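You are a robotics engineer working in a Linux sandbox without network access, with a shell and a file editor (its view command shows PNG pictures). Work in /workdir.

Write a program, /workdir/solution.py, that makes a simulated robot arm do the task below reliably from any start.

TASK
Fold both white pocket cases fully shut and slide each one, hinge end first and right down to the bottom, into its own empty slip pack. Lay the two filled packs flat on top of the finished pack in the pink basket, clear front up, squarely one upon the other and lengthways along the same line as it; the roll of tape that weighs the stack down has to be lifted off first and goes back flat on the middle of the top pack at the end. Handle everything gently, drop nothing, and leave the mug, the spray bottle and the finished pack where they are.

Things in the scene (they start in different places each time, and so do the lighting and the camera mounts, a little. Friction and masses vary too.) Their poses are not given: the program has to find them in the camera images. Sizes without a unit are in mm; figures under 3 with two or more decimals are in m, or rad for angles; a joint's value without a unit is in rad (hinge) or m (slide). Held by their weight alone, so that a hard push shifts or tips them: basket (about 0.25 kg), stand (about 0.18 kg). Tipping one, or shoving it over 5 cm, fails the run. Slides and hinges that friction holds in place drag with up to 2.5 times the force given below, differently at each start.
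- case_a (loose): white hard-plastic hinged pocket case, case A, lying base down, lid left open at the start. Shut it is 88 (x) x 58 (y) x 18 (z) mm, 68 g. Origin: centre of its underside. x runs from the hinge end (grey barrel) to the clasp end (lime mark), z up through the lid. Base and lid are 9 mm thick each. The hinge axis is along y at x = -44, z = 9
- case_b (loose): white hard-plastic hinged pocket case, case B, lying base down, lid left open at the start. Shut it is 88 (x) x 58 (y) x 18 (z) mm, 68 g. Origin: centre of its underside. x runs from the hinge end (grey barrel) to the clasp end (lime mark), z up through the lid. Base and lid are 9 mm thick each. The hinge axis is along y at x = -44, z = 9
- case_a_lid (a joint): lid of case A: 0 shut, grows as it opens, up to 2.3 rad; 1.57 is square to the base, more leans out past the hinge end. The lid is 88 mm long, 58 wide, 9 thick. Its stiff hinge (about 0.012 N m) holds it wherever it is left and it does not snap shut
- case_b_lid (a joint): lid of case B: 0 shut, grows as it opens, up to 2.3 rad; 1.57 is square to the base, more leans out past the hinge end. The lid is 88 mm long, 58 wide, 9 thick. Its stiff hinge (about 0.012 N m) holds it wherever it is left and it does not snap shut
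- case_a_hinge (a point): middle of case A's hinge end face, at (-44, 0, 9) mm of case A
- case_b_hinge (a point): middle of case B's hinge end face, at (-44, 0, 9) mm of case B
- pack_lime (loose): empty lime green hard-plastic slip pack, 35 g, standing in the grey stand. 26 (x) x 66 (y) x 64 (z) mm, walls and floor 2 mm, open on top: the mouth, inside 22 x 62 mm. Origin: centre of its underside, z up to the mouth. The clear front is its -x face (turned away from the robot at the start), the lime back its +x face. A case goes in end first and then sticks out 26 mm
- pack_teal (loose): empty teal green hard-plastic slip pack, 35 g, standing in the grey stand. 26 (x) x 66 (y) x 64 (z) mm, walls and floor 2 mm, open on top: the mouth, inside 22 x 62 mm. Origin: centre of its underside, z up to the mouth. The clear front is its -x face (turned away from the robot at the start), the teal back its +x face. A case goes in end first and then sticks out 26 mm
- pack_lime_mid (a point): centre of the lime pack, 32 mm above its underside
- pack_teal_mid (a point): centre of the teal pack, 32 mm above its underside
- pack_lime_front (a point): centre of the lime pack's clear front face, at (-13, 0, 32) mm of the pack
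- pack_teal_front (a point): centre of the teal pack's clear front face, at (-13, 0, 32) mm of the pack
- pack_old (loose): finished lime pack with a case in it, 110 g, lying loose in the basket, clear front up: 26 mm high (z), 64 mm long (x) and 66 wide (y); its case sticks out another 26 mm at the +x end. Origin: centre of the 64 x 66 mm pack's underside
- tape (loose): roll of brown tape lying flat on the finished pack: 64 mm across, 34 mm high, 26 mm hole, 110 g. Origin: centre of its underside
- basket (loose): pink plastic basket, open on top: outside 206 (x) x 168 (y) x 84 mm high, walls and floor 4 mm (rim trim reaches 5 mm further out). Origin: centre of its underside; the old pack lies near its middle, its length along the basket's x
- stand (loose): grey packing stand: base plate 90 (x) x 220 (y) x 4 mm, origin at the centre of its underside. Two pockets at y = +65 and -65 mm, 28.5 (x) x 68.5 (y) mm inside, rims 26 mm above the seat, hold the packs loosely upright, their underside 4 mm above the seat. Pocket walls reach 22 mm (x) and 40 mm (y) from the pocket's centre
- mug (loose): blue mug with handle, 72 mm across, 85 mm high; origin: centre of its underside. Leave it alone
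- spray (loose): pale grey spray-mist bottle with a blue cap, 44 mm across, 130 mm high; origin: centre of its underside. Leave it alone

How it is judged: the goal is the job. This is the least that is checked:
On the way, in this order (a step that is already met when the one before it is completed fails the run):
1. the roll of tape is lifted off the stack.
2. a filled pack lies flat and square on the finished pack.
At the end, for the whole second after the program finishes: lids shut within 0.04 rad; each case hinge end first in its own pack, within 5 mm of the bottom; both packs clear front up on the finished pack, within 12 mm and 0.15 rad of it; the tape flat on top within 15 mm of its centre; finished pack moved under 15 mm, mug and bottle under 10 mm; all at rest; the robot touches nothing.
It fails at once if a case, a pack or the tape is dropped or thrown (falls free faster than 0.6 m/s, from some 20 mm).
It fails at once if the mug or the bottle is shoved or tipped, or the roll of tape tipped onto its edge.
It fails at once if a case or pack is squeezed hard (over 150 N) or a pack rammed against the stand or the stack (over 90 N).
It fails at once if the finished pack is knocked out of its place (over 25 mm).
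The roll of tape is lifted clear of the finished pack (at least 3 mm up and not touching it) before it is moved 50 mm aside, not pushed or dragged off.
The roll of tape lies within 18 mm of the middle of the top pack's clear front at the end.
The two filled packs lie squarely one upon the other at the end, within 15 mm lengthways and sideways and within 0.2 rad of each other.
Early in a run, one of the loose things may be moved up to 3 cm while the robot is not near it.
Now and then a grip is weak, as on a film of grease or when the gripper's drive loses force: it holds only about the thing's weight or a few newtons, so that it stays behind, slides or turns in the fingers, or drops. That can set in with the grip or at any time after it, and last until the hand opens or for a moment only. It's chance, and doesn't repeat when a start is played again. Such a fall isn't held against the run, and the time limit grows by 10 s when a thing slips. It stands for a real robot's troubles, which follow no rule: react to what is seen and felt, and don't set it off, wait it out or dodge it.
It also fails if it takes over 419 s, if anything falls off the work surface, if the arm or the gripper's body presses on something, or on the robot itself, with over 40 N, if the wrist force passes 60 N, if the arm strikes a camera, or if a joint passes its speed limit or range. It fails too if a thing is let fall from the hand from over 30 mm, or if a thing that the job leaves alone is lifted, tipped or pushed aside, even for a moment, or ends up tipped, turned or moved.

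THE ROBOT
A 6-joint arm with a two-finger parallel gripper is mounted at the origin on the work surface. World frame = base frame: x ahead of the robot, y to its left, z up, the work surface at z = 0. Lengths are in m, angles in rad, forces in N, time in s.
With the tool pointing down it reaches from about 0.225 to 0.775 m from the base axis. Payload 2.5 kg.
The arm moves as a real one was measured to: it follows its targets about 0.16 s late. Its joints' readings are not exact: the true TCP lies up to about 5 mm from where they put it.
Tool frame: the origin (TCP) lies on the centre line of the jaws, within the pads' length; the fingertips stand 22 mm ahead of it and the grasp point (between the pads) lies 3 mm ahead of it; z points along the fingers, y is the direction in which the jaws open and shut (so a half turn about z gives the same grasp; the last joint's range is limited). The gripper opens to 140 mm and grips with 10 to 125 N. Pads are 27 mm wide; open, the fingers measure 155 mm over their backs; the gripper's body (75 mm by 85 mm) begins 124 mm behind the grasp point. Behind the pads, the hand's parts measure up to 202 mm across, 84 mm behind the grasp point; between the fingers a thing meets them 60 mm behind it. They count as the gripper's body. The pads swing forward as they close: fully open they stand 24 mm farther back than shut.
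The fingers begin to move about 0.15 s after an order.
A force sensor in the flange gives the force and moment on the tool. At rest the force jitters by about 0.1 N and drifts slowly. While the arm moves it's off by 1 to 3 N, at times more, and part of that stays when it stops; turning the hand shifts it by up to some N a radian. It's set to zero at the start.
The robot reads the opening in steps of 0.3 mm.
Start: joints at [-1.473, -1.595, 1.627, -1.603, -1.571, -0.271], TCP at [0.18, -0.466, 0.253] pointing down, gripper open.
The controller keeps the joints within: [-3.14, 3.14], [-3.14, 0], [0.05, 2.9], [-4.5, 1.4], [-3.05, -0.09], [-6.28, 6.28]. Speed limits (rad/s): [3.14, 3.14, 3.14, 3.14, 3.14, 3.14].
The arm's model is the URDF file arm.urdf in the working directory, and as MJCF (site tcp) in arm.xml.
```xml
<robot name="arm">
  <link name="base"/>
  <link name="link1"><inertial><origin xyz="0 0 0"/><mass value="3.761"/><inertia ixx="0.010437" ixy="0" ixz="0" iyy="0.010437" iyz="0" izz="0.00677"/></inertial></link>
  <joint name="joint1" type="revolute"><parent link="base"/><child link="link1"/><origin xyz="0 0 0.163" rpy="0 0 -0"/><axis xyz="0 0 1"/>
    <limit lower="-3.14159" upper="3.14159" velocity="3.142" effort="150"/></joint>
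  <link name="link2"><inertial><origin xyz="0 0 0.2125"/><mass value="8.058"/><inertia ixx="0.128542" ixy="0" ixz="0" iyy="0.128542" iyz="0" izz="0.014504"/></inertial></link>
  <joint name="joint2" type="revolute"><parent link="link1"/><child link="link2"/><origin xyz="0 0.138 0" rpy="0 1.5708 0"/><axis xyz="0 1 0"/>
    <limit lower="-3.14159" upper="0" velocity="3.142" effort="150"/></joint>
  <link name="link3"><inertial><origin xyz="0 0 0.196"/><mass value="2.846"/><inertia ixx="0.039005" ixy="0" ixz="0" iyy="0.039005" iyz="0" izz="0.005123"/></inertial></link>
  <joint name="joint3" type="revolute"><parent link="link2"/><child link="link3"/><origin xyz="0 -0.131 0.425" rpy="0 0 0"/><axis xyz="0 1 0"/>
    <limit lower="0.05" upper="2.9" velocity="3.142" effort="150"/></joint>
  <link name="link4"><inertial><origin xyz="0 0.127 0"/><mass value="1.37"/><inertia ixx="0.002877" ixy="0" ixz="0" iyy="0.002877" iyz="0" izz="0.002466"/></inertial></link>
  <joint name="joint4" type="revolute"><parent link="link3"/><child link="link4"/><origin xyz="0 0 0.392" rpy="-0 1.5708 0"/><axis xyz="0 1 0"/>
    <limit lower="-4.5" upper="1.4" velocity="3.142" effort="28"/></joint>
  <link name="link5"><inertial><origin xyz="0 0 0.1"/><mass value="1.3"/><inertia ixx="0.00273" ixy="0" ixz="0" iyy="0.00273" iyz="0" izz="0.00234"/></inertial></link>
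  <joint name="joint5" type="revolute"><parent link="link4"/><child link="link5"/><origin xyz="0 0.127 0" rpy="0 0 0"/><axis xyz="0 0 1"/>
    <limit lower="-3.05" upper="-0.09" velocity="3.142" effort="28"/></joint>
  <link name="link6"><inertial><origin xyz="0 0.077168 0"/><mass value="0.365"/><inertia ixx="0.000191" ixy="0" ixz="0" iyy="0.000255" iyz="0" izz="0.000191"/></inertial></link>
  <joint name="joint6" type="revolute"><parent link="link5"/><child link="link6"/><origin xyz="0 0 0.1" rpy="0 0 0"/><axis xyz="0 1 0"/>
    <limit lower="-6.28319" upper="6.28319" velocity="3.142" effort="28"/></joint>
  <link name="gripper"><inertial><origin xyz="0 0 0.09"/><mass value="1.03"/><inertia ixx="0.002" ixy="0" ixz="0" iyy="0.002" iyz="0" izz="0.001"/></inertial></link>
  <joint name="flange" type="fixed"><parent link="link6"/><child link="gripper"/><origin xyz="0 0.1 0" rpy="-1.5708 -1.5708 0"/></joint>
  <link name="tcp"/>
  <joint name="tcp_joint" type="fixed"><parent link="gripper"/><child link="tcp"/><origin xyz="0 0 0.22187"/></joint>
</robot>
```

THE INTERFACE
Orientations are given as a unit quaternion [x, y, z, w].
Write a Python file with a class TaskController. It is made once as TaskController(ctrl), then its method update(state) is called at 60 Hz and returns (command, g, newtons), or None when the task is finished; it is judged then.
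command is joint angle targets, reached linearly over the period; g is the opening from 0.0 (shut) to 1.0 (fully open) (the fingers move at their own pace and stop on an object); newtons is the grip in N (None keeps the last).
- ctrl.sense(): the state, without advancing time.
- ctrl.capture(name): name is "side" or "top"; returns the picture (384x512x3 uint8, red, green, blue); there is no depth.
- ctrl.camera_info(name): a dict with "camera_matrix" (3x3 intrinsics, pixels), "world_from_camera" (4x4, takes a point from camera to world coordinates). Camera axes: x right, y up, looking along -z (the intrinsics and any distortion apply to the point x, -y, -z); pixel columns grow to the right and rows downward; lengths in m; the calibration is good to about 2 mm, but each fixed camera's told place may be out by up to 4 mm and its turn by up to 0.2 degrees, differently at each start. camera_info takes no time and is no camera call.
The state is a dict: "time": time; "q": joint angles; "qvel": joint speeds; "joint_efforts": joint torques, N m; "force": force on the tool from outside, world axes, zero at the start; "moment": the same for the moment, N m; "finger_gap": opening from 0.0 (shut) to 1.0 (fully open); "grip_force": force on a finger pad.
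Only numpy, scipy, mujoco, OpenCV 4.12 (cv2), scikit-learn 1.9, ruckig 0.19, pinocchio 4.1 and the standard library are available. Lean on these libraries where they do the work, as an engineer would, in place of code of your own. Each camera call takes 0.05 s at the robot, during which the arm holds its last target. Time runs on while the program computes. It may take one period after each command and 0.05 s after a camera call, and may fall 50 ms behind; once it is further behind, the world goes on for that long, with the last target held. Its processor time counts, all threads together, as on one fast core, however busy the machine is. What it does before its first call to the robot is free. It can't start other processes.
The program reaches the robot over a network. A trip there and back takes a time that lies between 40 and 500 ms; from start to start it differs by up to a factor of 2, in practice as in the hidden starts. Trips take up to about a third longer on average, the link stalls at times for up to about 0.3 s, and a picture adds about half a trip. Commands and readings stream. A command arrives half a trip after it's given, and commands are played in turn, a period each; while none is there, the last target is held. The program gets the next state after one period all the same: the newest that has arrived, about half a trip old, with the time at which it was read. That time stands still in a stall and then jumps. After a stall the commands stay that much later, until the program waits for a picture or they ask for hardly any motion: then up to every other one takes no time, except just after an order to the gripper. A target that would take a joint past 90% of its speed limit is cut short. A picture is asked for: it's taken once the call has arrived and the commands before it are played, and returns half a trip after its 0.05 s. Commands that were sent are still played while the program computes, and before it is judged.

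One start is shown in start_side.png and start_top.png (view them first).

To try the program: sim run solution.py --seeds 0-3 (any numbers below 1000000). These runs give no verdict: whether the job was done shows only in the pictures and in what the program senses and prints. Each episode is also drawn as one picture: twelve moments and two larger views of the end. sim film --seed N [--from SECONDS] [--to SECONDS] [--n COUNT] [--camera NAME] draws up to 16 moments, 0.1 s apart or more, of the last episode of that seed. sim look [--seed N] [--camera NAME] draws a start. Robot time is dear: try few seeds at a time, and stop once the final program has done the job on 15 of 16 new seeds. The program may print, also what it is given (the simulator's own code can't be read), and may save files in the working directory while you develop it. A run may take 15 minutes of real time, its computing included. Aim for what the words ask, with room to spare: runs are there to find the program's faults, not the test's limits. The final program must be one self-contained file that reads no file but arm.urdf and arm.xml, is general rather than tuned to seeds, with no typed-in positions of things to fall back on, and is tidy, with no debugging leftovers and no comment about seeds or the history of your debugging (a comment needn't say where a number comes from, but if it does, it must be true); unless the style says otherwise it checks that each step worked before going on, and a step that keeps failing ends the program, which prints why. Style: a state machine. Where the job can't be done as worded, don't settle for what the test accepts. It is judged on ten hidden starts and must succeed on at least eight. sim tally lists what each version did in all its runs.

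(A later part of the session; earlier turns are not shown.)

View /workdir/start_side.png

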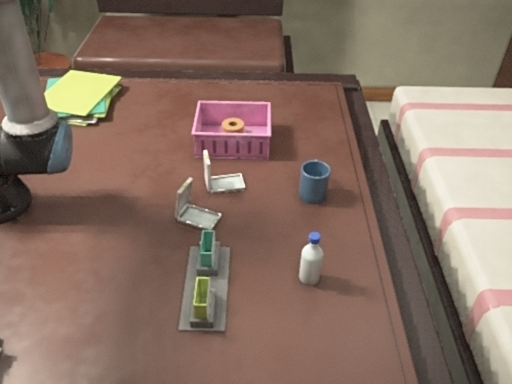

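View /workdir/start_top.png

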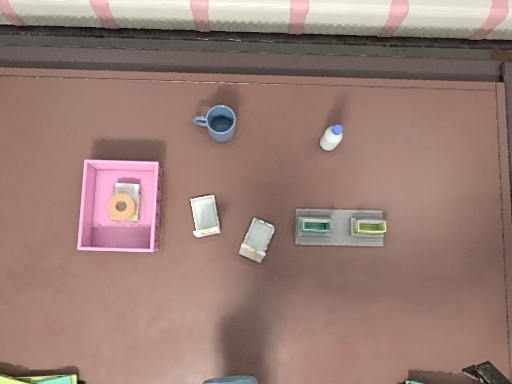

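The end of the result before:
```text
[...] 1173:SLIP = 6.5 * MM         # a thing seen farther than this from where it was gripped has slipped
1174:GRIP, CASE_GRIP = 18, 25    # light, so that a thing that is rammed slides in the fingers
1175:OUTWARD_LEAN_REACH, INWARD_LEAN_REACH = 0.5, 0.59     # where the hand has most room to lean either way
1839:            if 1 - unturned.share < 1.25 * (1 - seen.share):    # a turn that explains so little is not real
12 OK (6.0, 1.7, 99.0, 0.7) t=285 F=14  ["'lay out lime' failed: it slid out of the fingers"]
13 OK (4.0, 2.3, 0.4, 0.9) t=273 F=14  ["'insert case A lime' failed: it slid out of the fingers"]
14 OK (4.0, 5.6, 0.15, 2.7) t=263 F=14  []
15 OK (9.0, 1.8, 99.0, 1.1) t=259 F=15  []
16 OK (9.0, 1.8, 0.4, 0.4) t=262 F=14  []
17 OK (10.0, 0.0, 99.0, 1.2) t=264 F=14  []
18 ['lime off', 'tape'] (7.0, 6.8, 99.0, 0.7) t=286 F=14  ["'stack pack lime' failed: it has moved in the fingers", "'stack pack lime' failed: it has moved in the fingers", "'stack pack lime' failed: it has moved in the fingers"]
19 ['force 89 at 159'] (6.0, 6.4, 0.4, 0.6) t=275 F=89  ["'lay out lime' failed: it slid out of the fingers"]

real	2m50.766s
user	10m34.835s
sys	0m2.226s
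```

```bash
cd /workdir && for s in 18 19; do echo == $s; tail -n +14 /tmp/my_$s.log | cut -c1-260; done; sed -n 44,60p dev/mysim.py | cut -c1-240
```

```text
== 18
 145.5 s  lay out teal
 163.8 s    down, -0.1 mm from the expected height
 168.6 s  stack pack teal
 184.9 s    down, +0.1 mm from the expected height
 190.9 s  lay out lime
   >>> weak at 205.6 (7, np.float64(6.8), np.float64(99.0), np.float64(0.7))
 206.4 s    seen 14 mm from where it was gripped
 214.5 s    down, but no contact was felt
 219.3 s  stack pack lime
 229.1 s    seen 14 mm from where it was gripped
 229.1 s  'stack pack lime' failed: it has moved in the fingers
 229.1 s  put down
 233.8 s  stack pack lime
 241.8 s    seen 14 mm from where it was gripped
 241.8 s  'stack pack lime' failed: it has moved in the fingers
 241.8 s  put down
 246.4 s  stack pack lime
 254.4 s    seen 14 mm from where it was gripped
 254.4 s  'stack pack lime' failed: it has moved in the fingers
 254.4 s  put down
 259.0 s  stack pack lime
 266.9 s    seen 14 mm from where it was gripped
 266.9 s  'stack pack lime' failed: it has moved in the fingers
 266.9 s  put down
 271.4 s  stack pack lime
 279.8 s    seen 14 mm from where it was gripped
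 279.8 s  'stack pack lime' failed: it has moved in the fingers
 279.8 s  put down
 284.3 s  giving up on 'stack pack lime': it has moved in the fingers
== 19
 145.0 s  lay out lime
   >>> weak at 158.3 (6, np.float64(6.4), np.float64(0.4), np.float64(0.6))
 158.4 s  'lay out lime' failed: it slid out of the fingers
 158.4 s  put down
      ## lime err 0 true [573. -80.  13.] up [-1. -0. -0.] j0.00 | est filled pack [562. -79.  12.] up [-1.  0.  0.] j0.006
 163.9 s  squeeze lime
 182.2 s  stack pack lime
 197.8 s    down, +0.3 mm from the expected height
 203.9 s  lay out teal
 223.8 s    down, +0.0 mm from the expected height
 228.6 s  stack pack teal
 246.1 s    down, +0.4 mm from the expected height
 252.0 s  replace tape
 268.6 s    down, +0.2 mm from the expected height
 272.7 s  done
    def step(s,c):
        if c: s.cmd.append((np.array(c[0]),c[1])); s.newt=c[2] or s.newt
        else: s.cmd.append(s.cmd[-1])
        q,g=s.cmd[0]; q0=s.q; s.m.actuator_forcerange[:]=(-s.newt,s.newt)
        s.d.ctrl[:]+=np.clip(g*.07-s.d.ctrl,-.0014,.0014)
        s.q=q0+(q-q0)*.5; p0,r0=s.d.mocap_pos[0].copy(),s.d.mocap_quat[0].copy(); s.place(); p1,r1=s.d.mocap_pos[0].copy(),s.d.mocap_quat[0].copy(); r1*=np.sign(r0@r1)
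        for k in range(1,13):
            s.d.mocap_pos[0]=p0+(p1-p0)*k/12; s.d.mocap_quat[0]=r0+(r1-r0)*k/12; mujoco.mj_step(s.m,s.d)
        F=np.zeros(3); N=0; f=np.zeros(6); b=s.m.geom_bodyid[s.d.contact.geom]
        for i in np.flatnonzero(np.isin(b,s.hb).any(1)):
            mujoco.mj_contactForce(s.m,s.d,i,f); F+=s.d.contact.frame[i].reshape(3,3).T@f[:3]*(1 if b[i,1] in s.hb else -1); N+=f[0]/2
        s.F=.6*getattr(s,'F',F)+.4*F
        if np.linalg.norm(s.F)>s.peak: s.peak=np.linalg.norm(s.F); s.pt=s.now()
        t=s.d.time; holding=N>6 and s.gap()>g*.14+.004
        if holding and s.gt is None: s.gt=t; s.grips+=1
        if s.gt is not None and s.gap()<g*.14-.0005: s.gt=None
        k,delay,dur,cap=s.event
```

```bash
cd /workdir && sed -i 's/if s.gt is not None and s.gap()<g\*.14-.0005: s.gt=None/if s.gt is not None and N<.5 and s.gap()<g*.14+.001: s.gt=None/' dev/mysim.py; md5sum solution.py; (time sim run solution.py --seeds 100-103) > fin1.log 2>&1; cut -c1-160 fin1.log
```

```text
d5d0cd12fc0dc5d4896eb6a8e6d153d9  solution.py
seed 100: ran (306.97 s, 35.16 s of it while the program computed)
  peaks (forces smoothed over 0.04 s; joint_speed as a share of its limit): {'wrist_N': 12.62, 'joint_speed': 0.48}
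  printed:
       0.0 s  calibrate
      27.2 s  lift tape
      39.9 s    seen 16 mm from where it was gripped
      39.9 s  'lift tape' failed: the grip has gone weak
      39.9 s  put down
      45.1 s  lift tape
      62.4 s    down, +0.1 mm from the expected height
      67.1 s  fold lid case A
      85.0 s  press lid case A
      92.8 s    lid down, -0.0 mm from the expected height
      96.1 s  fold lid case B
     106.2 s  press lid case B
     113.8 s    lid down, +0.0 mm from the expected height
     117.3 s  insert case A lime
     140.4 s    down, +0.7 mm from the expected height
     144.7 s  insert case B teal
     171.6 s    down, +0.6 mm from the expected height
     176.1 s  lay out teal
     198.5 s    down, -0.1 mm from the expected height
     203.7 s  stack pack teal
     223.6 s    down, +0.5 mm from the expected height
     230.0 s  lay out lime
     251.3 s    down, +1.1 mm from the expected height
     256.3 s  stack pack lime
     274.8 s    down, +3.6 mm from the expected height
     281.0 s  replace tape
     299.0 s    down, +0.5 mm from the expected height
     303.5 s  done
seed 101: ran (268.24 s, 26.48 s of it while the program computed)
  peaks (forces smoothed over 0.04 s; joint_speed as a share of its limit): {'wrist_N': 12.29, 'joint_speed': 0.48}
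  printed:
       0.0 s  calibrate
      25.6 s  lift tape
      45.8 s    down, +0.4 mm from the expected height
      50.9 s  fold lid case A
      62.4 s  press lid case A
      69.6 s    lid down, +0.6 mm from the expected height
      72.8 s  fold lid case B
      83.1 s  press lid case B
      90.4 s    lid down, +0.6 mm from the expected height
      93.7 s  insert case A lime
     117.4 s    down, +2.6 mm from the expected height
     121.5 s  insert case B teal
     145.9 s    down, +3.2 mm from the expected height
     150.0 s  lay out lime
     168.8 s    down, +0.5 mm from the expected height
     173.6 s  stack pack lime
     190.6 s    down, +0.6 mm from the expected height
     196.7 s  lay out teal
     216.6 s    down, +0.6 mm from the expected height
     221.5 s  stack pack teal
     236.9 s    down, +4.4 mm from the expected height
     242.8 s  replace tape
     259.2 s    down, +0.7 mm from the expected height
     263.7 s  done
seed 102: ran (347.98 s, 41.86 s of it while the program computed)
  peaks (forces smoothed over 0.04 s; joint_speed as a share of its limit): {'wrist_N': 12.1, 'joint_speed': 0.48}
  printed:
       0.0 s  calibrate
      30.8 s  lift tape
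      55.9 s    down, +0.3 mm from the expected height
      61.5 s  fold lid case A
      74.5 s  press lid case A
      82.5 s    lid down, +0.3 mm from the expected height
      86.1 s  insert case A lime
     112.2 s    down, +3.1 mm from the expected height
     116.7 s  insert case B teal
     132.5 s  'insert case B teal' failed: the case is the wrong way round
     132.5 s  put down
     147.3 s    seen 13 mm from where it was gripped
     157.6 s    down, but no contact was felt
     163.4 s  fold lid case B
     176.9 s  press lid case B
     184.7 s    lid down, +0.4 mm from the expected height
     188.1 s  insert case B teal
     206.3 s    the case caught on the rim
     215.0 s    down, +2.9 mm from the expected height
     220.5 s  lay out teal
     239.4 s    down, +2.1 mm from the expected height
     244.7 s  stack pack teal
     263.3 s    down, +0.4 mm from the expected height
     269.8 s  lay out lime
     290.7 s    down, +0.8 mm from the expected height
     295.9 s  stack pack lime
     313.1 s    down, +0.4 mm from the expected height
     319.4 s  replace tape
     339.7 s    down, +0.5 mm from the expected height
     344.2 s  done
seed 103: ran (290.18 s, 33.73 s of it while the program computed)
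  peaks (forces smoothed over 0.04 s; joint_speed as a share of its limit): {'wrist_N': 9.06, 'joint_speed': 0.48}
  printed:
       0.0 s  calibrate
      26.1 s  lift tape
      47.4 s    down, +0.2 mm from the expected height
      52.6 s  fold lid case A
      65.4 s  press lid case A
      72.5 s    lid down, +0.1 mm from the expected height
      75.7 s  fold lid case B
      88.2 s  press lid case B
      95.1 s    lid down, +0.0 mm from the expected height
      98.2 s  insert case A lime
     120.3 s    down, +0.8 mm from the expected height
     124.5 s  insert case B teal
     148.4 s    down, +0.4 mm from the expected height
     152.7 s  lay out lime
     162.8 s    seen 14 mm from where it was gripped
     162.8 s  'lay out lime' failed: the grip has gone weak
     162.8 s  put down
     167.8 s  lay out lime
     183.6 s    seen 13 mm from where it was gripped
     188.6 s    down, -1.9 mm from the expected height
     193.6 s  stack pack lime
     210.2 s    down, +0.5 mm from the expected height
     216.0 s  lay out teal
     236.7 s    down, -0.1 mm from the expected height
     241.7 s  stack pack teal
     258.2 s    down, +0.4 mm from the expected height
     263.9 s  replace tape
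     282.2 s    down, +0.3 mm from the expected height
     286.6 s  done
seed 100 drawn, picture: /workdir/pics/film_33_100.png
seed 101 drawn, picture: /workdir/pics/film_33_101.png
seed 102 drawn, picture: /workdir/pics/film_33_102.png
seed 103 drawn, picture: /workdir/pics/film_33_103.png
4 run

real	8m15.561s
user	0m0.046s
sys	0m0.011s
```

```bash
cd /workdir && sim film --seed 102 --from 80 --to 190 --n 16 --camera side
```

View /workdir/pics/film_33_102.png

```text
picture: /workdir/pics/part_0_102.png
```

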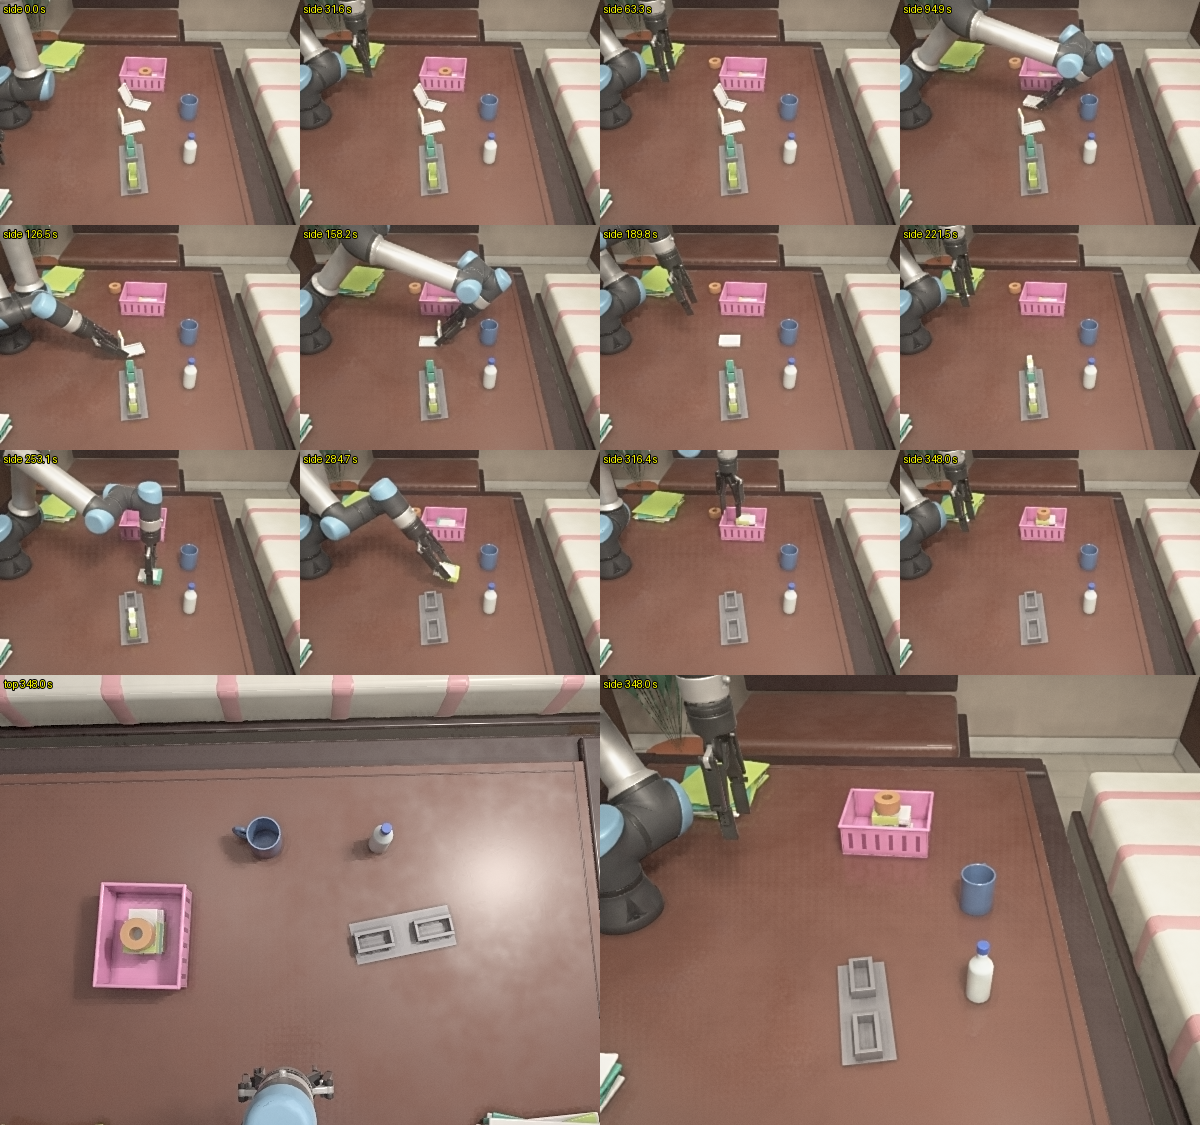

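```bash
cd /workdir && ls; cat dev/t_scene.py; cat dev/common.py; ls dev; grep -l "data/s" *.py dev/*.py
```

```text
arm.urdf
arm.xml
build.sh
data
dev
devsol.py
fin1.log
pics
run1.log
run2.log
run3.log
solution.py
src
start_side.png
start_top.png
exec(open('/workdir/dev/rl.py').read())
fs=sorted(glob.glob('data/s*.pkl')); tiles=[]
for f in fs:
    d=pickle.load(open(f,'rb')); vs=[View(mkcam(d[n+'_info']),d[n][0]) for n in ('top','side')]
    sc=Scene(); t=time.time(); sc.survey(vs); print(f[5:8],round(time.time()-t,2),end='')
    print('  ',' '.join('%s(%.0f,%.0f,%.0f|%.2f|%.2f)'%(n,*t.pose[:3,3]*1e3,heading(t.pose[:3,1])-np.pi/2,t.joint) for n,t in sc.things.items() if n in ('old','tape',*CASES)))
    tiles.append(overlay(vs[0],sc.others(),(60,100,430,300),2))
sheet(tiles,3)
import pickle,glob,time
def overlay(view,things,box=None,k=5):
    im=cv2.resize(view.picture,None,fx=k,fy=k,interpolation=cv2.INTER_CUBIC)
    c=Canvas(view.camera,(0,0),(512,384),k)
    for t in things:
        if c.count>200: c.count=1
        c.draw(t)
    p=c.patches; e=(p!=np.roll(p,1,0))|(p!=np.roll(p,1,1))
    im[e]=(im[e]*0.4+np.array([255,0,0])*.6)
    if box is not None: im=im[box[1]*k:box[3]*k,box[0]*k:box[2]*k]
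    return im[...,::-1]
def mkcam(i): return Camera(i['camera_matrix'],i['world_from_camera']@np.diag([1,-1,-1,1.]))
cap.py
common.py
ed.py
fake.py
hook.py
kin.py
mysim.py
p1.py
raw.py
replay.py
rl.py
show.py
t2.py
t3.py
t4.py
t5.py
t6.py
t7.py
t_grip.py
t_insp.py
t_pad.py
t_scene.py
t_sight.py
t_sight2.py
v.py
v1.py
dev/cap.py
dev/fake.py
dev/mysim.py
dev/t2.py
dev/t3.py
dev/t4.py
dev/t_scene.py
dev/v.py
```

```bash
cd /workdir && cat dev/cap.py; ls data/s*; sim --help 2>&1 | head -30
```

```text
import numpy as np, pickle, time, os
class TaskController:
    def __init__(s, ctrl):
        s.c=ctrl; s.n=0
    def update(s, st):
        c=s.c
        d={'st':st}
        for n in ('top','side'):
            d[n]=[c.capture(n) for _ in range(2)]
            d[n+'_info']=c.camera_info(n)
        print(st, c.sense()['time'], d['top_info'], d['side_info'])
        k=len([f for f in os.listdir('/workdir/data') if f.startswith('s')])
        pickle.dump(d,open('/workdir/data/s%d_%d.pkl'%(k,os.getpid()),'wb'))
        return None
data/s0_1009.pkl
data/s10_2674.pkl
data/s11_2671.pkl
data/s1_1008.pkl
data/s2_1363.pkl
data/s3_1359.pkl
data/s4_1360.pkl
data/s5_1361.pkl
data/s6_2019.pkl
data/s7_2018.pkl
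data/s8_2015.pkl
data/s9_2024.pkl
usage: sim [-h] {run,look,film,tally} ...

positional arguments:
  {run,look,film,tally}

options:
  -h, --help            show this help message and exit
```

```bash
cd /workdir && mkdir -p data/more && cat > dev/cap2.py <<'EOF'
import pickle
class TaskController:
    def __init__(s, ctrl): s.c=ctrl
    def update(s, st):
        d={'st':st}
        for n in ('top','side'):
            d[n]=[s.c.capture(n)]; d[n+'_info']=s.c.camera_info(n)
        tag='%06d'%(abs(d['top_info']['world_from_camera'][1,3])*1e6); print(tag)
        pickle.dump(d,open('/workdir/data/more/s%s.pkl'%tag,'wb'))
EOF
(time sim run dev/cap2.py --seeds 102) 2>&1 | tail -9; (time sim run dev/cap2.py --seeds 12-42) > cap2.log 2>&1; tail -4 cap2.log; ls data/more | wc -l
```

```text
seed 102: ran (2.33 s)
  peaks (forces smoothed over 0.04 s; joint_speed as a share of its limit): {'wrist_N': 0.03, 'joint_speed': 0.0}
  printed:
    023548
1 run

real	0m3.106s
user	0m0.034s
sys	0m0.007s

real	0m34.753s
user	0m0.035s
sys	0m0.004s
32
```

```bash
cd /workdir && cat > dev/t_more.py <<'EOF'
exec(open('/workdir/dev/rl.py').read())
from multiprocessing import Pool
fs=sorted(glob.glob('data/more/s*.pkl'))+sorted(glob.glob('data/s*.pkl'))
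def one(f):
    d=pickle.load(open(f,'rb')); vs=[View(mkcam(d[n+'_info']),d[n][0]) for n in ('top','side')]
    sc=Scene(); t=time.process_time()
    try: sc.survey(vs)
    except StepFailed as e: return f+' FAILED '+str(e),None,None
    o=f[-10:-4]+' %.1f  '%(time.process_time()-t)+' '.join('%s(%.0f,%.0f|%.2f|%.2f)'%(n[-4:],*t.pose[:2,3]*1e3,wrapped(heading(t.pose[:3,1])-np.pi/2),t.joint) for n,t in sc.things.items() if n in ('old','tape','stand',*CASES))
    a=overlay(vs[0],sc.others(),(60,100,430,300),2).copy(); cv2.putText(a,f[-10:-4],(4,20),0,.7,(0,255,255),2)
    return o,cv2.resize(a,None,fx=.7,fy=.7,interpolation=cv2.INTER_AREA),sc.things
with Pool(4) as p: rs=p.map(one,fs)
for r in rs: print(r[0])
pickle.dump({f:r[2] for f,r in zip(fs,rs)},open('/tmp/more.pkl','wb'))
ts=[r[1] for r in rs if r[1] is not None]
sheet(ts[:16],4,'z1'); sheet(ts[16:32],4,'z2')
EOF
OMP_NUM_THREADS=1 python dev/t_more.py
```

```text
000323 3.2  tand(541,-275|-0.08|0.00) old(540,308|-0.15|0.00) tape(573,303|0.26|0.00) se A(556,83|0.35|2.00) se B(531,-40|-0.20|1.75)
000866 3.3  tand(566,-252|-0.19|0.00) old(535,309|-0.13|0.00) tape(568,310|1.45|0.00) se A(497,-34|-3.00|0.16) se B(541,111|0.07|1.36)
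001073 3.4  tand(523,-256|-0.18|0.00) old(533,308|-0.12|0.00) tape(567,307|-2.18|0.00) se A(505,95|-0.18|1.51) se B(524,-54|0.00|1.52)
001304 3.8  tand(551,-268|-0.03|0.00) old(517,315|-0.14|0.00) tape(553,313|1.05|0.00) se A(486,115|0.30|1.84) se B(508,-50|-3.03|0.46)
data/more/s001880.pkl FAILED cannot make out the spray
003960 5.8  tand(557,-250|0.15|0.00) old(507,307|0.10|0.00) tape(539,314|-0.05|0.00) se A(527,-63|0.28|1.72) se B(503,104|-0.08|1.63)
005914 3.7  tand(550,-271|0.13|0.00) old(533,290|-0.02|0.00) tape(568,285|0.24|0.00) se A(550,114|-0.23|1.69) se B(501,-30|-2.76|0.35)
006196 3.2  tand(530,-247|-0.04|0.00) old(534,282|0.05|0.00) tape(567,283|-2.88|0.00) se A(493,104|-0.18|1.51) se B(510,-50|0.15|1.40)
007232 3.8  tand(577,-253|-0.02|0.00) old(551,278|-0.05|0.00) tape(587,275|-2.09|0.00) se A(539,116|-0.29|1.53) se B(534,-40|-2.98|0.70)
007251 4.0  tand(526,-249|-0.04|0.00) old(540,293|0.12|0.00) tape(572,297|-2.70|0.00) se A(532,89|0.30|1.98) se B(491,-57|0.20|1.83)
007399 3.4  tand(539,-240|-0.12|0.00) old(528,289|-0.01|0.00) tape(560,286|-2.78|0.00) se A(526,-53|-0.09|1.74) se B(552,90|-0.22|1.26)
data/more/s008623.pkl FAILED cannot find the tape
008774 4.3  tand(543,-254|-0.11|0.00) old(516,293|0.01|0.00) tape(547,289|-2.63|0.00) se A(493,-60|0.23|1.73) se B(524,91|-0.06|1.50)
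009037 3.5  tand(561,-269|0.08|0.00) old(535,303|-0.03|0.00) tape(565,299|-0.03|0.00) se A(544,85|0.24|1.32) se B(550,-58|-0.38|1.57)
009848 4.3  tand(537,-248|-0.08|0.00) old(544,293|-0.08|0.00) tape(575,295|-1.95|0.00) se A(562,-62|0.31|1.93) se B(546,101|-0.12|1.34)
010702 3.9  tand(550,-249|-0.04|0.00) old(515,312|-0.02|0.00) tape(550,312|0.70|0.00) se A(491,-45|0.07|1.94) se B(544,120|-0.35|1.34)
010881 3.6  tand(561,-235|0.14|0.00) old(546,317|-0.16|0.00) tape(581,313|-0.11|0.00) se A(505,105|0.09|1.81) se B(518,-50|-0.25|1.65)
011026 3.4  tand(529,-276|-0.20|0.00) old(527,299|-0.05|0.00) tape(556,300|1.17|0.00) se A(500,-35|0.24|1.51) se B(555,98|-0.21|1.49)
011844 3.2  tand(541,-270|-0.18|0.00) old(518,284|0.08|0.00) tape(551,287|0.00|0.00) se A(554,-61|-0.10|1.73) se B(536,100|-0.17|1.48)
012100 4.8  tand(573,-253|-0.02|0.00) old(536,298|0.08|0.00) tape(565,299|0.73|0.00) se A(495,-41|0.37|1.57) se B(545,90|-0.37|1.54)
012931 3.3  tand(564,-259|0.04|0.00) old(548,307|0.09|0.00) tape(578,310|-1.73|0.00) se A(552,100|-0.28|1.99) se B(496,-51|0.32|1.86)
013206 3.5  tand(563,-243|0.19|0.00) old(534,313|-0.03|0.00) tape(567,315|-0.03|0.00) se A(485,110|0.37|1.54) se B(557,-28|-0.16|1.37)
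013219 3.3  tand(541,-240|0.12|0.00) old(517,300|-0.04|0.00) tape(552,303|3.02|0.00) se A(481,113|0.08|2.01) se B(514,-41|-0.34|1.52)
013274 4.0  tand(535,-242|-0.20|0.00) old(517,285|0.17|0.00) tape(551,295|-0.04|0.00) se A(498,-58|0.36|1.83) se B(549,94|-0.28|1.55)
013922 3.5  tand(549,-254|0.09|0.00) old(524,320|-0.09|0.00) tape(555,321|-3.00|0.00) se A(512,-37|-0.31|1.86) se B(545,105|0.37|1.42)
016490 4.2  tand(525,-262|-0.12|0.00) old(522,288|0.09|0.00) tape(550,292|-1.71|0.00) se A(543,-44|-0.07|1.79) se B(534,97|0.02|1.39)
020455 4.1  tand(567,-260|-0.14|0.00) old(504,274|0.02|0.00) tape(535,272|-0.04|0.00) se A(517,104|0.18|1.83) se B(502,-48|-0.34|1.77)
021333 3.0  tand(555,-241|0.05|0.00) old(504,294|-0.07|0.00) tape(533,291|1.05|0.00) se A(499,-52|0.09|1.81) se B(541,115|0.06|1.33)
022229 3.4  tand(561,-241|0.18|0.00) old(530,309|-0.10|0.00) tape(561,303|0.90|0.00) se A(530,-42|0.30|1.90) se B(555,91|0.04|1.59)
023046 3.5  tand(554,-243|-0.01|0.00) old(516,298|-0.03|0.00) tape(548,297|1.31|0.00) se A(512,89|0.35|1.64) se B(492,-51|3.06|0.32)
023548 3.3  tand(544,-243|0.17|0.00) old(519,303|-0.04|0.00) tape(556,301|0.52|0.00) se A(543,106|-0.30|1.99) se B(521,-43|-2.77|0.36)
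027737 4.8  tand(556,-273|0.18|0.00) old(530,284|0.02|0.00) tape(559,287|1.31|0.00) se A(490,94|0.19|1.87) se B(533,-46|-0.07|1.78)
0_1009 4.9  tand(549,-257|-0.08|0.00) old(523,315|0.09|0.00) tape(556,315|-2.09|0.00) se A(490,-24|-0.31|1.83) se B(555,114|-0.18|1.74)
0_2674 2.9  tand(548,-254|-0.15|0.00) old(504,307|-0.17|0.00) tape(539,303|1.31|0.00) se A(506,103|-0.17|1.94) se B(545,-57|0.24|1.28)
1_2671 3.6  tand(541,-259|0.13|0.00) old(547,282|-0.03|0.00) tape(579,286|0.55|0.00) se A(507,-40|0.08|1.91) se B(524,95|-0.19|1.73)
1_1008 4.5  tand(527,-245|0.09|0.00) old(542,298|-0.08|0.00) tape(575,299|1.05|0.00) se A(536,100|-0.07|1.83) se B(539,-39|0.38|1.40)
2_1363 4.7  tand(545,-259|0.18|0.00) old(544,299|-0.16|0.00) tape(579,295|-2.18|0.00) se A(518,99|0.36|1.95) se B(505,-54|0.10|1.70)
3_1359 5.2  tand(537,-261|-0.03|0.00) old(525,299|-0.17|0.00) tape(556,296|0.79|0.00) se A(511,115|0.30|2.00) se B(494,-57|0.15|1.78)
4_1360 4.7  tand(552,-264|0.09|0.00) old(508,287|-0.05|0.00) tape(541,283|-3.14|0.00) se A(553,101|-0.32|1.95) se B(484,-41|0.22|1.76)
5_1361 3.6  tand(534,-260|0.16|0.00) old(534,309|-0.11|0.00) tape(564,312|-2.36|0.00) se A(549,-59|0.31|1.65) se B(535,112|-0.40|1.60)
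6_2019 3.5  tand(537,-269|0.12|0.00) old(527,310|0.05|0.00) tape(555,311|1.05|0.00) se A(482,89|-0.09|1.40) se B(530,-48|-0.23|1.53)
7_2018 4.2  tand(538,-267|0.00|0.00) old(529,315|-0.02|0.00) tape(563,314|-2.91|0.00) se A(482,99|0.33|1.32) se B(530,-46|-0.20|1.44)
8_2015 5.1  tand(567,-276|0.13|0.00) old(533,293|-0.06|0.00) tape(565,289|-2.83|0.00) se A(542,101|-0.13|1.94) se B(490,-49|0.29|1.59)
9_2024 5.3  tand(532,-274|0.19|0.00) old(551,291|0.14|0.00) tape(579,296|-3.14|0.00) se A(560,-56|0.08|1.86) se B(558,115|0.05|1.65)
```

```bash
cd /workdir && OMP_NUM_THREADS=1 python - <<'EOF'
exec(open('/workdir/dev/rl.py').read())
rows=[]
for t in ('001880','008623','000866'):
    d=pickle.load(open('data/more/s%s.pkl'%t,'rb')); v=View(mkcam(d['top_info']),d['top'][0]); c=v.colours
    m=np.zeros_like(v.picture); m[c['plain']]=(120,120,120); m[c['pale']]=(255,255,255); m[c['blue']]=(0,0,255); m[c['pink']]=(255,0,255); m[c['orange']]=(255,150,0); m[c['lime']]=(150,255,0); m[c['teal']]=(0,200,200)
    rows.append(np.hstack([v.picture[50:330],m[50:330],d['side'][0][50:330]])[...,::-1])
cv2.imwrite('pics/z3.png',cv2.resize(np.vstack(rows),None,fx=1.3,fy=1.3))
EOF
```

View /workdir/pics/z3.png

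View /workdir/pics/z1.png

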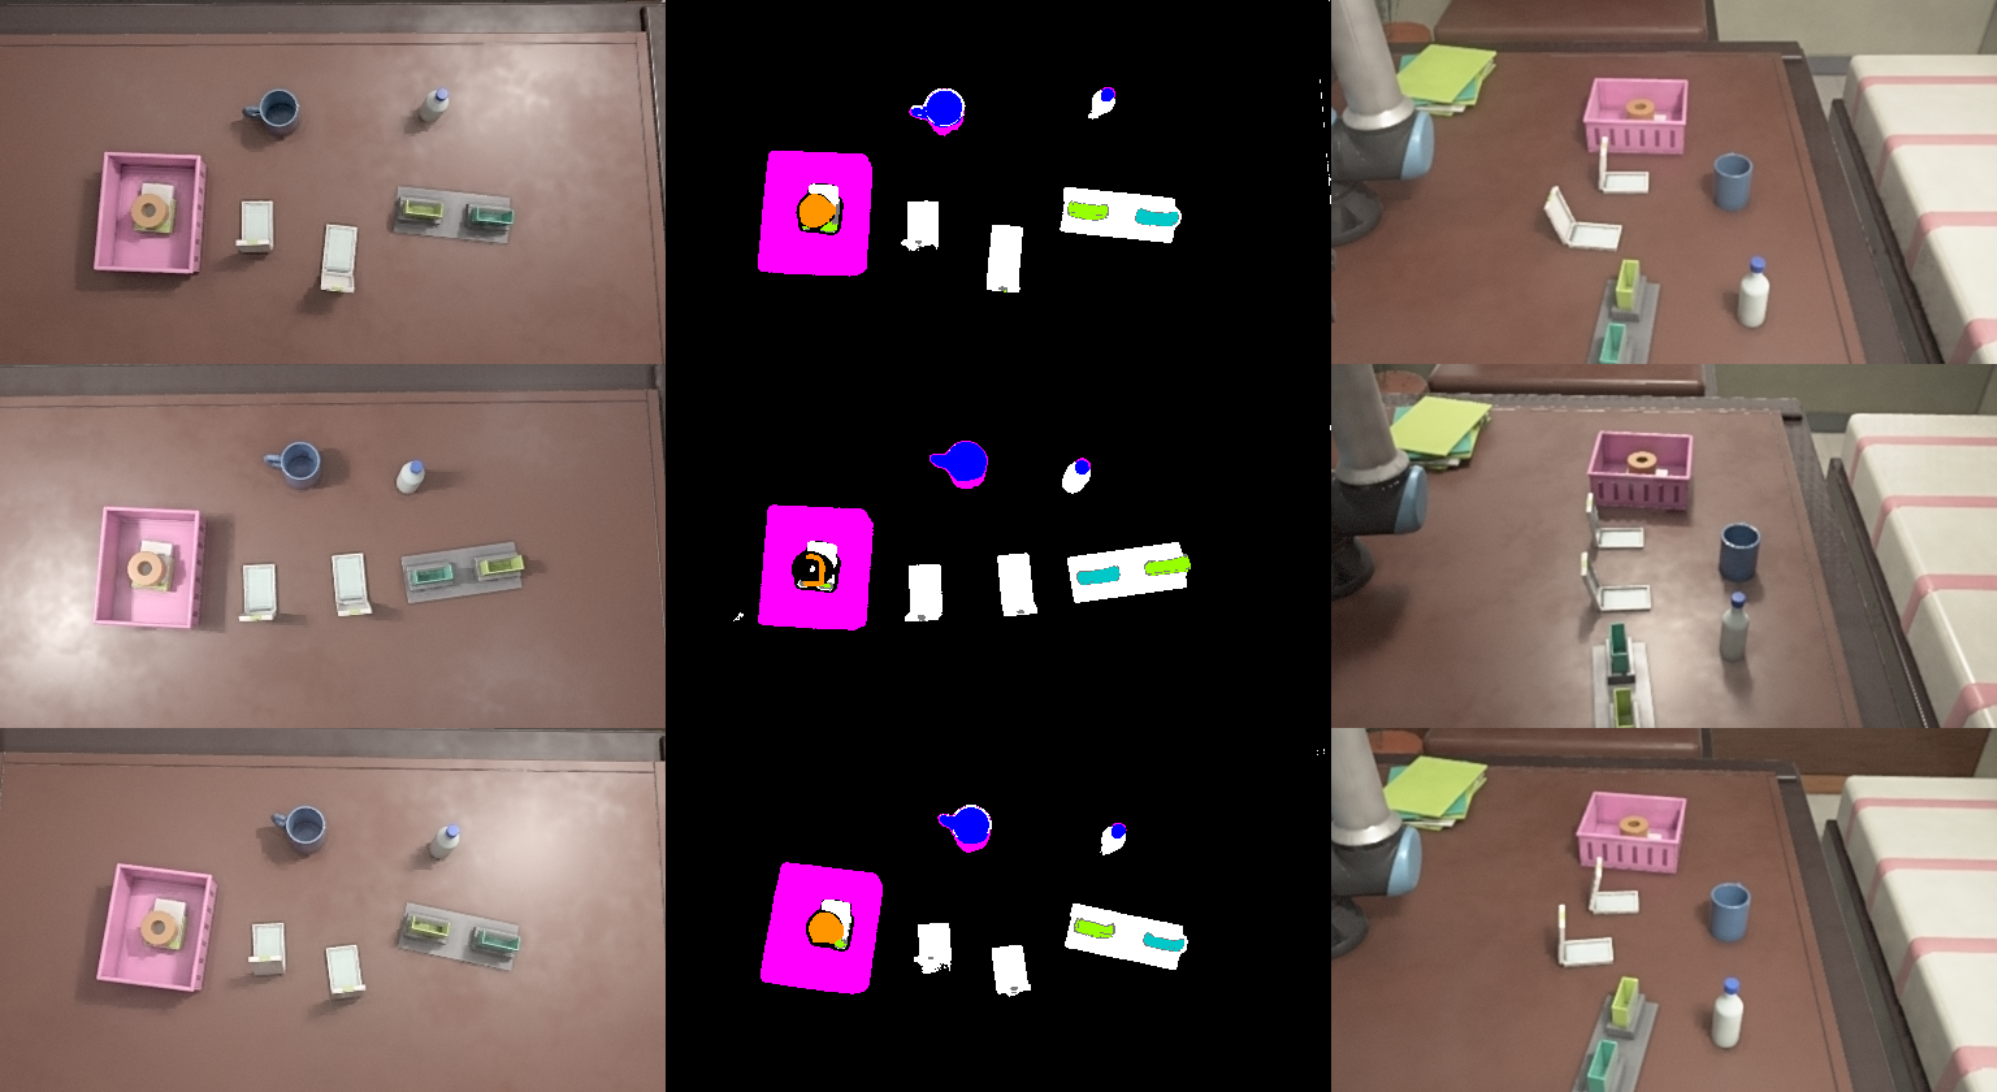

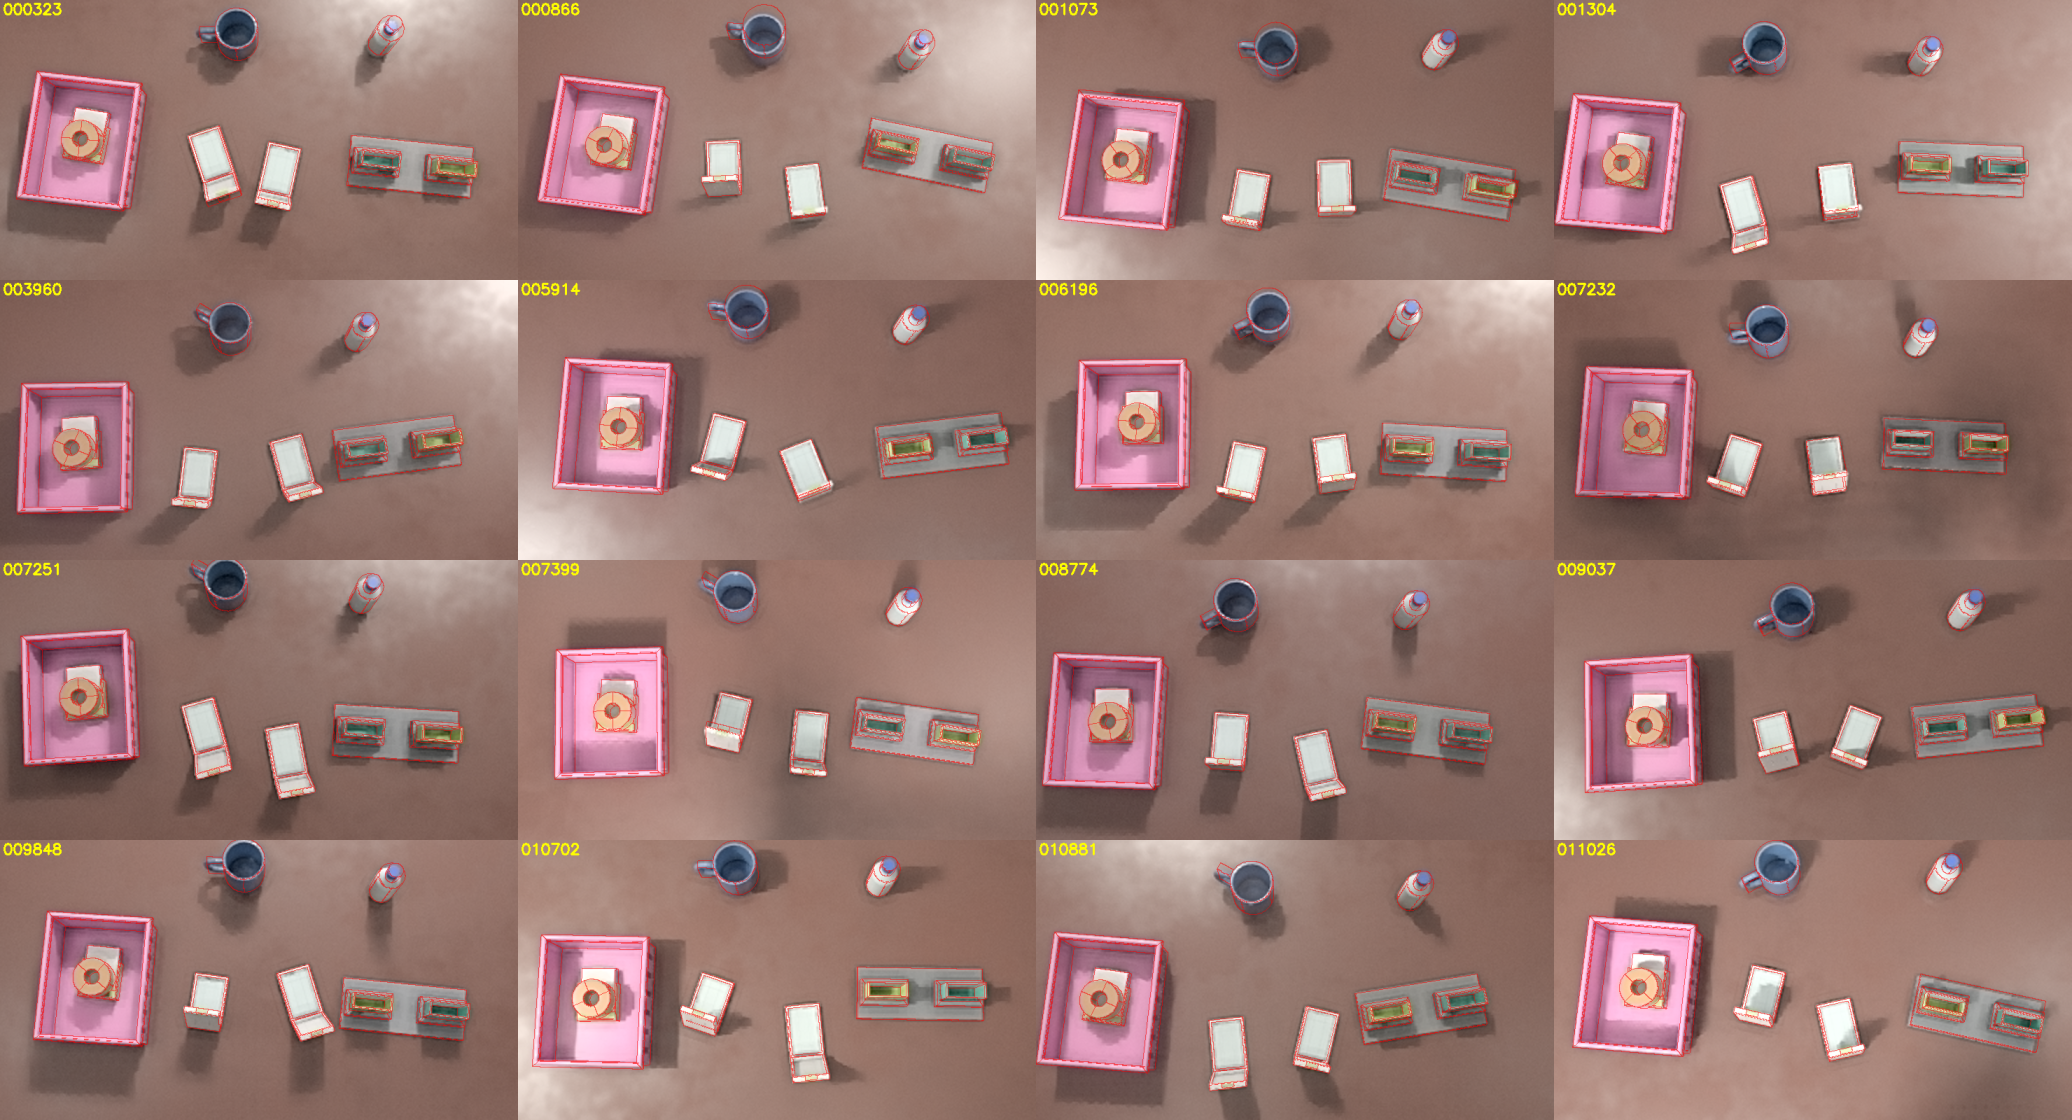

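```bash
cd /workdir && (sim run dev/cap2.py --seeds 43-74) > cap2.log 2>&1; ls data/more | wc -l; cat dev/fake.py | cut -c1-220; OMP_NUM_THREADS=1 python - <<'EOF'
exec(open('/workdir/dev/rl.py').read())
R=pickle.load(open('/tmp/more.pkl','rb'))
def ch(p):
    r,g,b=(p.astype(np.float32)+1).T; return (r-g)/(r+g),(g-b)/(g+b),r
for f,ts in R.items():
    d=pickle.load(open(f,'rb')); v=View(mkcam(d['top_info']),d['top'][0])
    if ts is None:
        if '8623' not in f: continue
        m=np.zeros((384,512),np.uint8); cv2.circle(m,(113,207),10,1,4); m=m>0; ts={}
    else:
        m=np.zeros((384,512),np.uint8); c=v.camera.project(apply(ts['tape'].pose,(0,0,.034))); cv2.circle(m,tuple(int(x) for x in np.rint(c)),10,1,4); m=m>0
    tab=workspace(v.camera.point_at(np.dstack(np.indices(v.shape)[::-1]),0.0))&v.colours['table']&~cv2.dilate((~v.colours['table']).view(np.uint8),np.ones((7,7))).view(bool)
    a=ch(v.picture[m]); b=ch(v.picture[tab]); P=lambda x,q:' '.join('%.3f'%y for y in np.percentile(x,q))
    print(f[-10:-4],'tape red',P(a[0],(5,50)),'yel',P(a[1],(5,50)),'R %.0f'%np.percentile(a[2],5),'| table red',P(b[0],(1,50)),'yel',P(b[1],(50,99.9)),'R %.0f'%np.median(b[2]),'| y/r tape %.2f table %.2f'%(np.percentile(a[1]/a[0],5),np.percentile(b[1]/b[0],99)))
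EOF
```

```text
64
# kinematic dry run on saved start pictures: exercises planning only
import sys; sys.path.insert(0,'/workdir')
from solution import *
exec(open('/workdir/dev/common.py').read())
for f in sorted(glob.glob('data/s*.pkl')):
    d=pickle.load(open(f,'rb'))
    class C:
        def camera_info(s,n): return d[n+'_info']
        def sense(s): return d['st']
        def capture(s,n): return d[n][0]
    tc=TaskController(C()); r=tc.robot; sc=tc.scene; r.feel(d['st'])
    def run(g):
        n=0
        try:
            while True: next(g); n+=1
        except StopIteration: return n/60
    def nop(*a,**k):
        return True
        yield
    def insp(n,l,*a):
        return l
        yield
    r.grip=r.release=r.touch=nop; tc.inspect=insp; sc.still_there=lambda *a:True; tc.say=lambda t:None
    sc.survey([View(r.cameras[0],d["top"][0]),View(r.cameras[1],d["side"][0])]); r.q=r.park_q
    out=[]
    import solution as S
    def lk():
        print(r.pose()[:3,3].round(2),end=' '); return []
        yield
    r.look=lk; r.q=d['st']['q']
    try: run(tc.calibrate())
    except StepFailed as e: print(e)
    r.q=r.park_q; r.look=nop
    for st,*a in (('lift_tape',),('fold_lid','case A'),('press_lid','case A'),('fold_lid','case B'),('press_lid','case B'),('insert','case A','lime'),('lay_out','case A'),('insert','case A','lime'),('insert','case B','te
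        t=time.time()
        if a and a[0] not in sc.things: continue
        try: T=run(getattr(tc,st)(*a))
        except (StepFailed,IndexError) as e:
            T=0
            if st=='insert' and 'rim' in str(e): del sc.things[a[0]]; sc.expect(a[1],Thing('filled pack',sc[a[1]].pose))
            elif st!='press_lid': out.append('!!'+str(e))
        p=r.pose(); T2=run(r.park(sc.others()))
        out.append('%s %.0f+%.0f(%.1f)'%(st[:4],T,T2,time.time()-t)+(' j%.2f'%sc[a[0]].joint if st=='fold_lid' else ' l%.2f'%np.arccos(min(1,-p[2,2])) if st in('insert','lay_out') else ' %s'%p[:2,3].round(2) if st=='lift
    print(f[5:8],' '.join(out))
000323 tape red 0.087 0.102 yel 0.072 0.109 R 209 | table red 0.035 0.116 yel 0.043 0.060 R 145 | y/r tape 0.66 table 0.56
000866 tape red 0.091 0.106 yel 0.054 0.103 R 217 | table red 0.039 0.109 yel 0.040 0.059 R 157 | y/r tape 0.44 table 0.53
001073 tape red 0.090 0.106 yel 0.059 0.099 R 218 | table red 0.030 0.125 yel 0.045 0.059 R 142 | y/r tape 0.57 table 0.60
001304 tape red 0.089 0.104 yel 0.082 0.116 R 217 | table red 0.049 0.119 yel 0.041 0.053 R 156 | y/r tape 0.76 table 0.41
003960 tape red 0.096 0.111 yel 0.065 0.100 R 195 | table red 0.036 0.124 yel 0.039 0.055 R 138 | y/r tape 0.60 table 0.42
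005914 tape red 0.085 0.106 yel 0.069 0.102 R 223 | table red 0.025 0.124 yel 0.041 0.057 R 144 | y/r tape 0.63 table 0.48
006196 tape red 0.091 0.105 yel 0.071 0.110 R 220 | table red 0.038 0.118 yel 0.045 0.061 R 155 | y/r tape 0.62 table 0.53
007232 tape red 0.096 0.116 yel 0.079 0.130 R 181 | table red 0.098 0.133 yel 0.048 0.062 R 130 | y/r tape 0.66 table 0.41
007251 tape red 0.086 0.107 yel 0.074 0.114 R 193 | table red 0.045 0.121 yel 0.042 0.059 R 134 | y/r tape 0.72 table 0.44
007399 tape red 0.090 0.108 yel 0.071 0.114 R 239 | table red 0.093 0.119 yel 0.042 0.055 R 159 | y/r tape 0.58 table 0.40
008623 tape red 0.073 0.087 yel 0.063 0.073 R 177 | table red 0.026 0.107 yel 0.038 0.052 R 145 | y/r tape 0.60 table 0.52
008774 tape red 0.094 0.106 yel 0.069 0.101 R 202 | table red 0.066 0.123 yel 0.036 0.048 R 134 | y/r tape 0.63 table 0.35
009037 tape red 0.085 0.101 yel 0.071 0.106 R 222 | table red 0.032 0.127 yel 0.048 0.060 R 137 | y/r tape 0.67 table 0.56
009848 tape red 0.088 0.104 yel 0.062 0.108 R 212 | table red 0.087 0.124 yel 0.042 0.057 R 141 | y/r tape 0.53 table 0.39
010702 tape red 0.067 0.085 yel 0.062 0.091 R 243 | table red 0.033 0.125 yel 0.050 0.066 R 156 | y/r tape 0.85 table 0.66
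010881 tape red 0.095 0.108 yel 0.051 0.103 R 212 | table red 0.043 0.117 yel 0.044 0.064 R 138 | y/r tape 0.41 table 0.53
011026 tape red 0.094 0.103 yel 0.060 0.112 R 249 | table red 0.082 0.121 yel 0.044 0.056 R 165 | y/r tape 0.53 table 0.41
011844 tape red 0.093 0.108 yel 0.083 0.117 R 221 | table red 0.082 0.126 yel 0.038 0.050 R 146 | y/r tape 0.76 table 0.35
012100 tape red 0.093 0.105 yel 0.063 0.093 R 209 | table red 0.066 0.122 yel 0.037 0.049 R 143 | y/r tape 0.56 table 0.36
012931 tape red 0.100 0.114 yel 0.087 0.124 R 212 | table red 0.046 0.124 yel 0.048 0.062 R 147 | y/r tape 0.72 table 0.53
013206 tape red 0.084 0.102 yel 0.047 0.111 R 204 | table red 0.039 0.119 yel 0.044 0.062 R 143 | y/r tape 0.40 table 0.49
013219 tape red 0.080 0.092 yel 0.049 0.087 R 238 | table red 0.034 0.130 yel 0.044 0.060 R 145 | y/r tape 0.56 table 0.43
013274 tape red 0.100 0.113 yel 0.056 0.104 R 225 | table red 0.093 0.120 yel 0.041 0.054 R 155 | y/r tape 0.45 table 0.42
013922 tape red 0.103 0.115 yel 0.072 0.113 R 192 | table red 0.033 0.116 yel 0.038 0.053 R 140 | y/r tape 0.58 table 0.48
016490 tape red 0.092 0.107 yel 0.070 0.109 R 237 | table red 0.050 0.124 yel 0.038 0.050 R 156 | y/r tape 0.64 table 0.35
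020455 tape red 0.085 0.105 yel 0.060 0.095 R 212 | table red 0.036 0.115 yel 0.034 0.049 R 154 | y/r tape 0.53 table 0.38
021333 tape red 0.082 0.099 yel 0.076 0.107 R 238 | table red 0.035 0.123 yel 0.052 0.064 R 152 | y/r tape 0.75 table 0.66
022229 tape red 0.085 0.103 yel 0.078 0.120 R 240 | table red 0.100 0.119 yel 0.047 0.059 R 157 | y/r tape 0.66 table 0.44
023046 tape red 0.097 0.113 yel 0.066 0.110 R 201 | table red 0.041 0.121 yel 0.041 0.058 R 147 | y/r tape 0.56 table 0.45
023548 tape red 0.096 0.115 yel 0.070 0.121 R 201 | table red 0.038 0.116 yel 0.043 0.063 R 149 | y/r tape 0.55 table 0.56
027737 tape red 0.096 0.112 yel 0.066 0.126 R 194 | table red 0.026 0.121 yel 0.043 0.061 R 144 | y/r tape 0.53 table 0.57
0_1009 tape red 0.084 0.105 yel 0.073 0.122 R 226 | table red 0.089 0.121 yel 0.050 0.068 R 149 | y/r tape 0.61 table 0.47
0_2674 tape red 0.083 0.114 yel 0.072 0.134 R 174 | table red 0.098 0.127 yel 0.053 0.066 R 141 | y/r tape 0.53 table 0.47
1_2671 tape red 0.096 0.111 yel 0.047 0.108 R 219 | table red 0.073 0.125 yel 0.043 0.058 R 141 | y/r tape 0.37 table 0.41
1_1008 tape red 0.092 0.104 yel 0.081 0.112 R 238 | table red 0.055 0.123 yel 0.046 0.058 R 153 | y/r tape 0.78 table 0.43
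2_1363 tape red 0.089 0.110 yel 0.045 0.124 R 209 | table red 0.098 0.129 yel 0.050 0.061 R 143 | y/r tape 0.34 table 0.44
3_1359 tape red 0.084 0.096 yel 0.059 0.094 R 230 | table red 0.044 0.128 yel 0.045 0.058 R 140 | y/r tape 0.61 table 0.43
4_1360 tape red 0.081 0.100 yel 0.079 0.111 R 233 | table red 0.037 0.121 yel 0.046 0.059 R 156 | y/r tape 0.76 table 0.53
5_1361 tape red 0.088 0.097 yel 0.059 0.105 R 230 | table red 0.035 0.120 yel 0.046 0.060 R 143 | y/r tape 0.58 table 0.53
6_2019 tape red 0.095 0.109 yel 0.096 0.127 R 212 | table red 0.077 0.122 yel 0.048 0.060 R 142 | y/r tape 0.84 table 0.46
7_2018 tape red 0.095 0.107 yel 0.066 0.110 R 226 | table red 0.075 0.120 yel 0.037 0.049 R 153 | y/r tape 0.55 table 0.35
8_2015 tape red 0.094 0.110 yel 0.076 0.118 R 232 | table red 0.099 0.126 yel 0.047 0.058 R 147 | y/r tape 0.65 table 0.44
9_2024 tape red 0.089 0.110 yel 0.083 0.118 R 216 | table red 0.036 0.133 yel 0.054 0.068 R 141 | y/r tape 0.74 table 0.67
```

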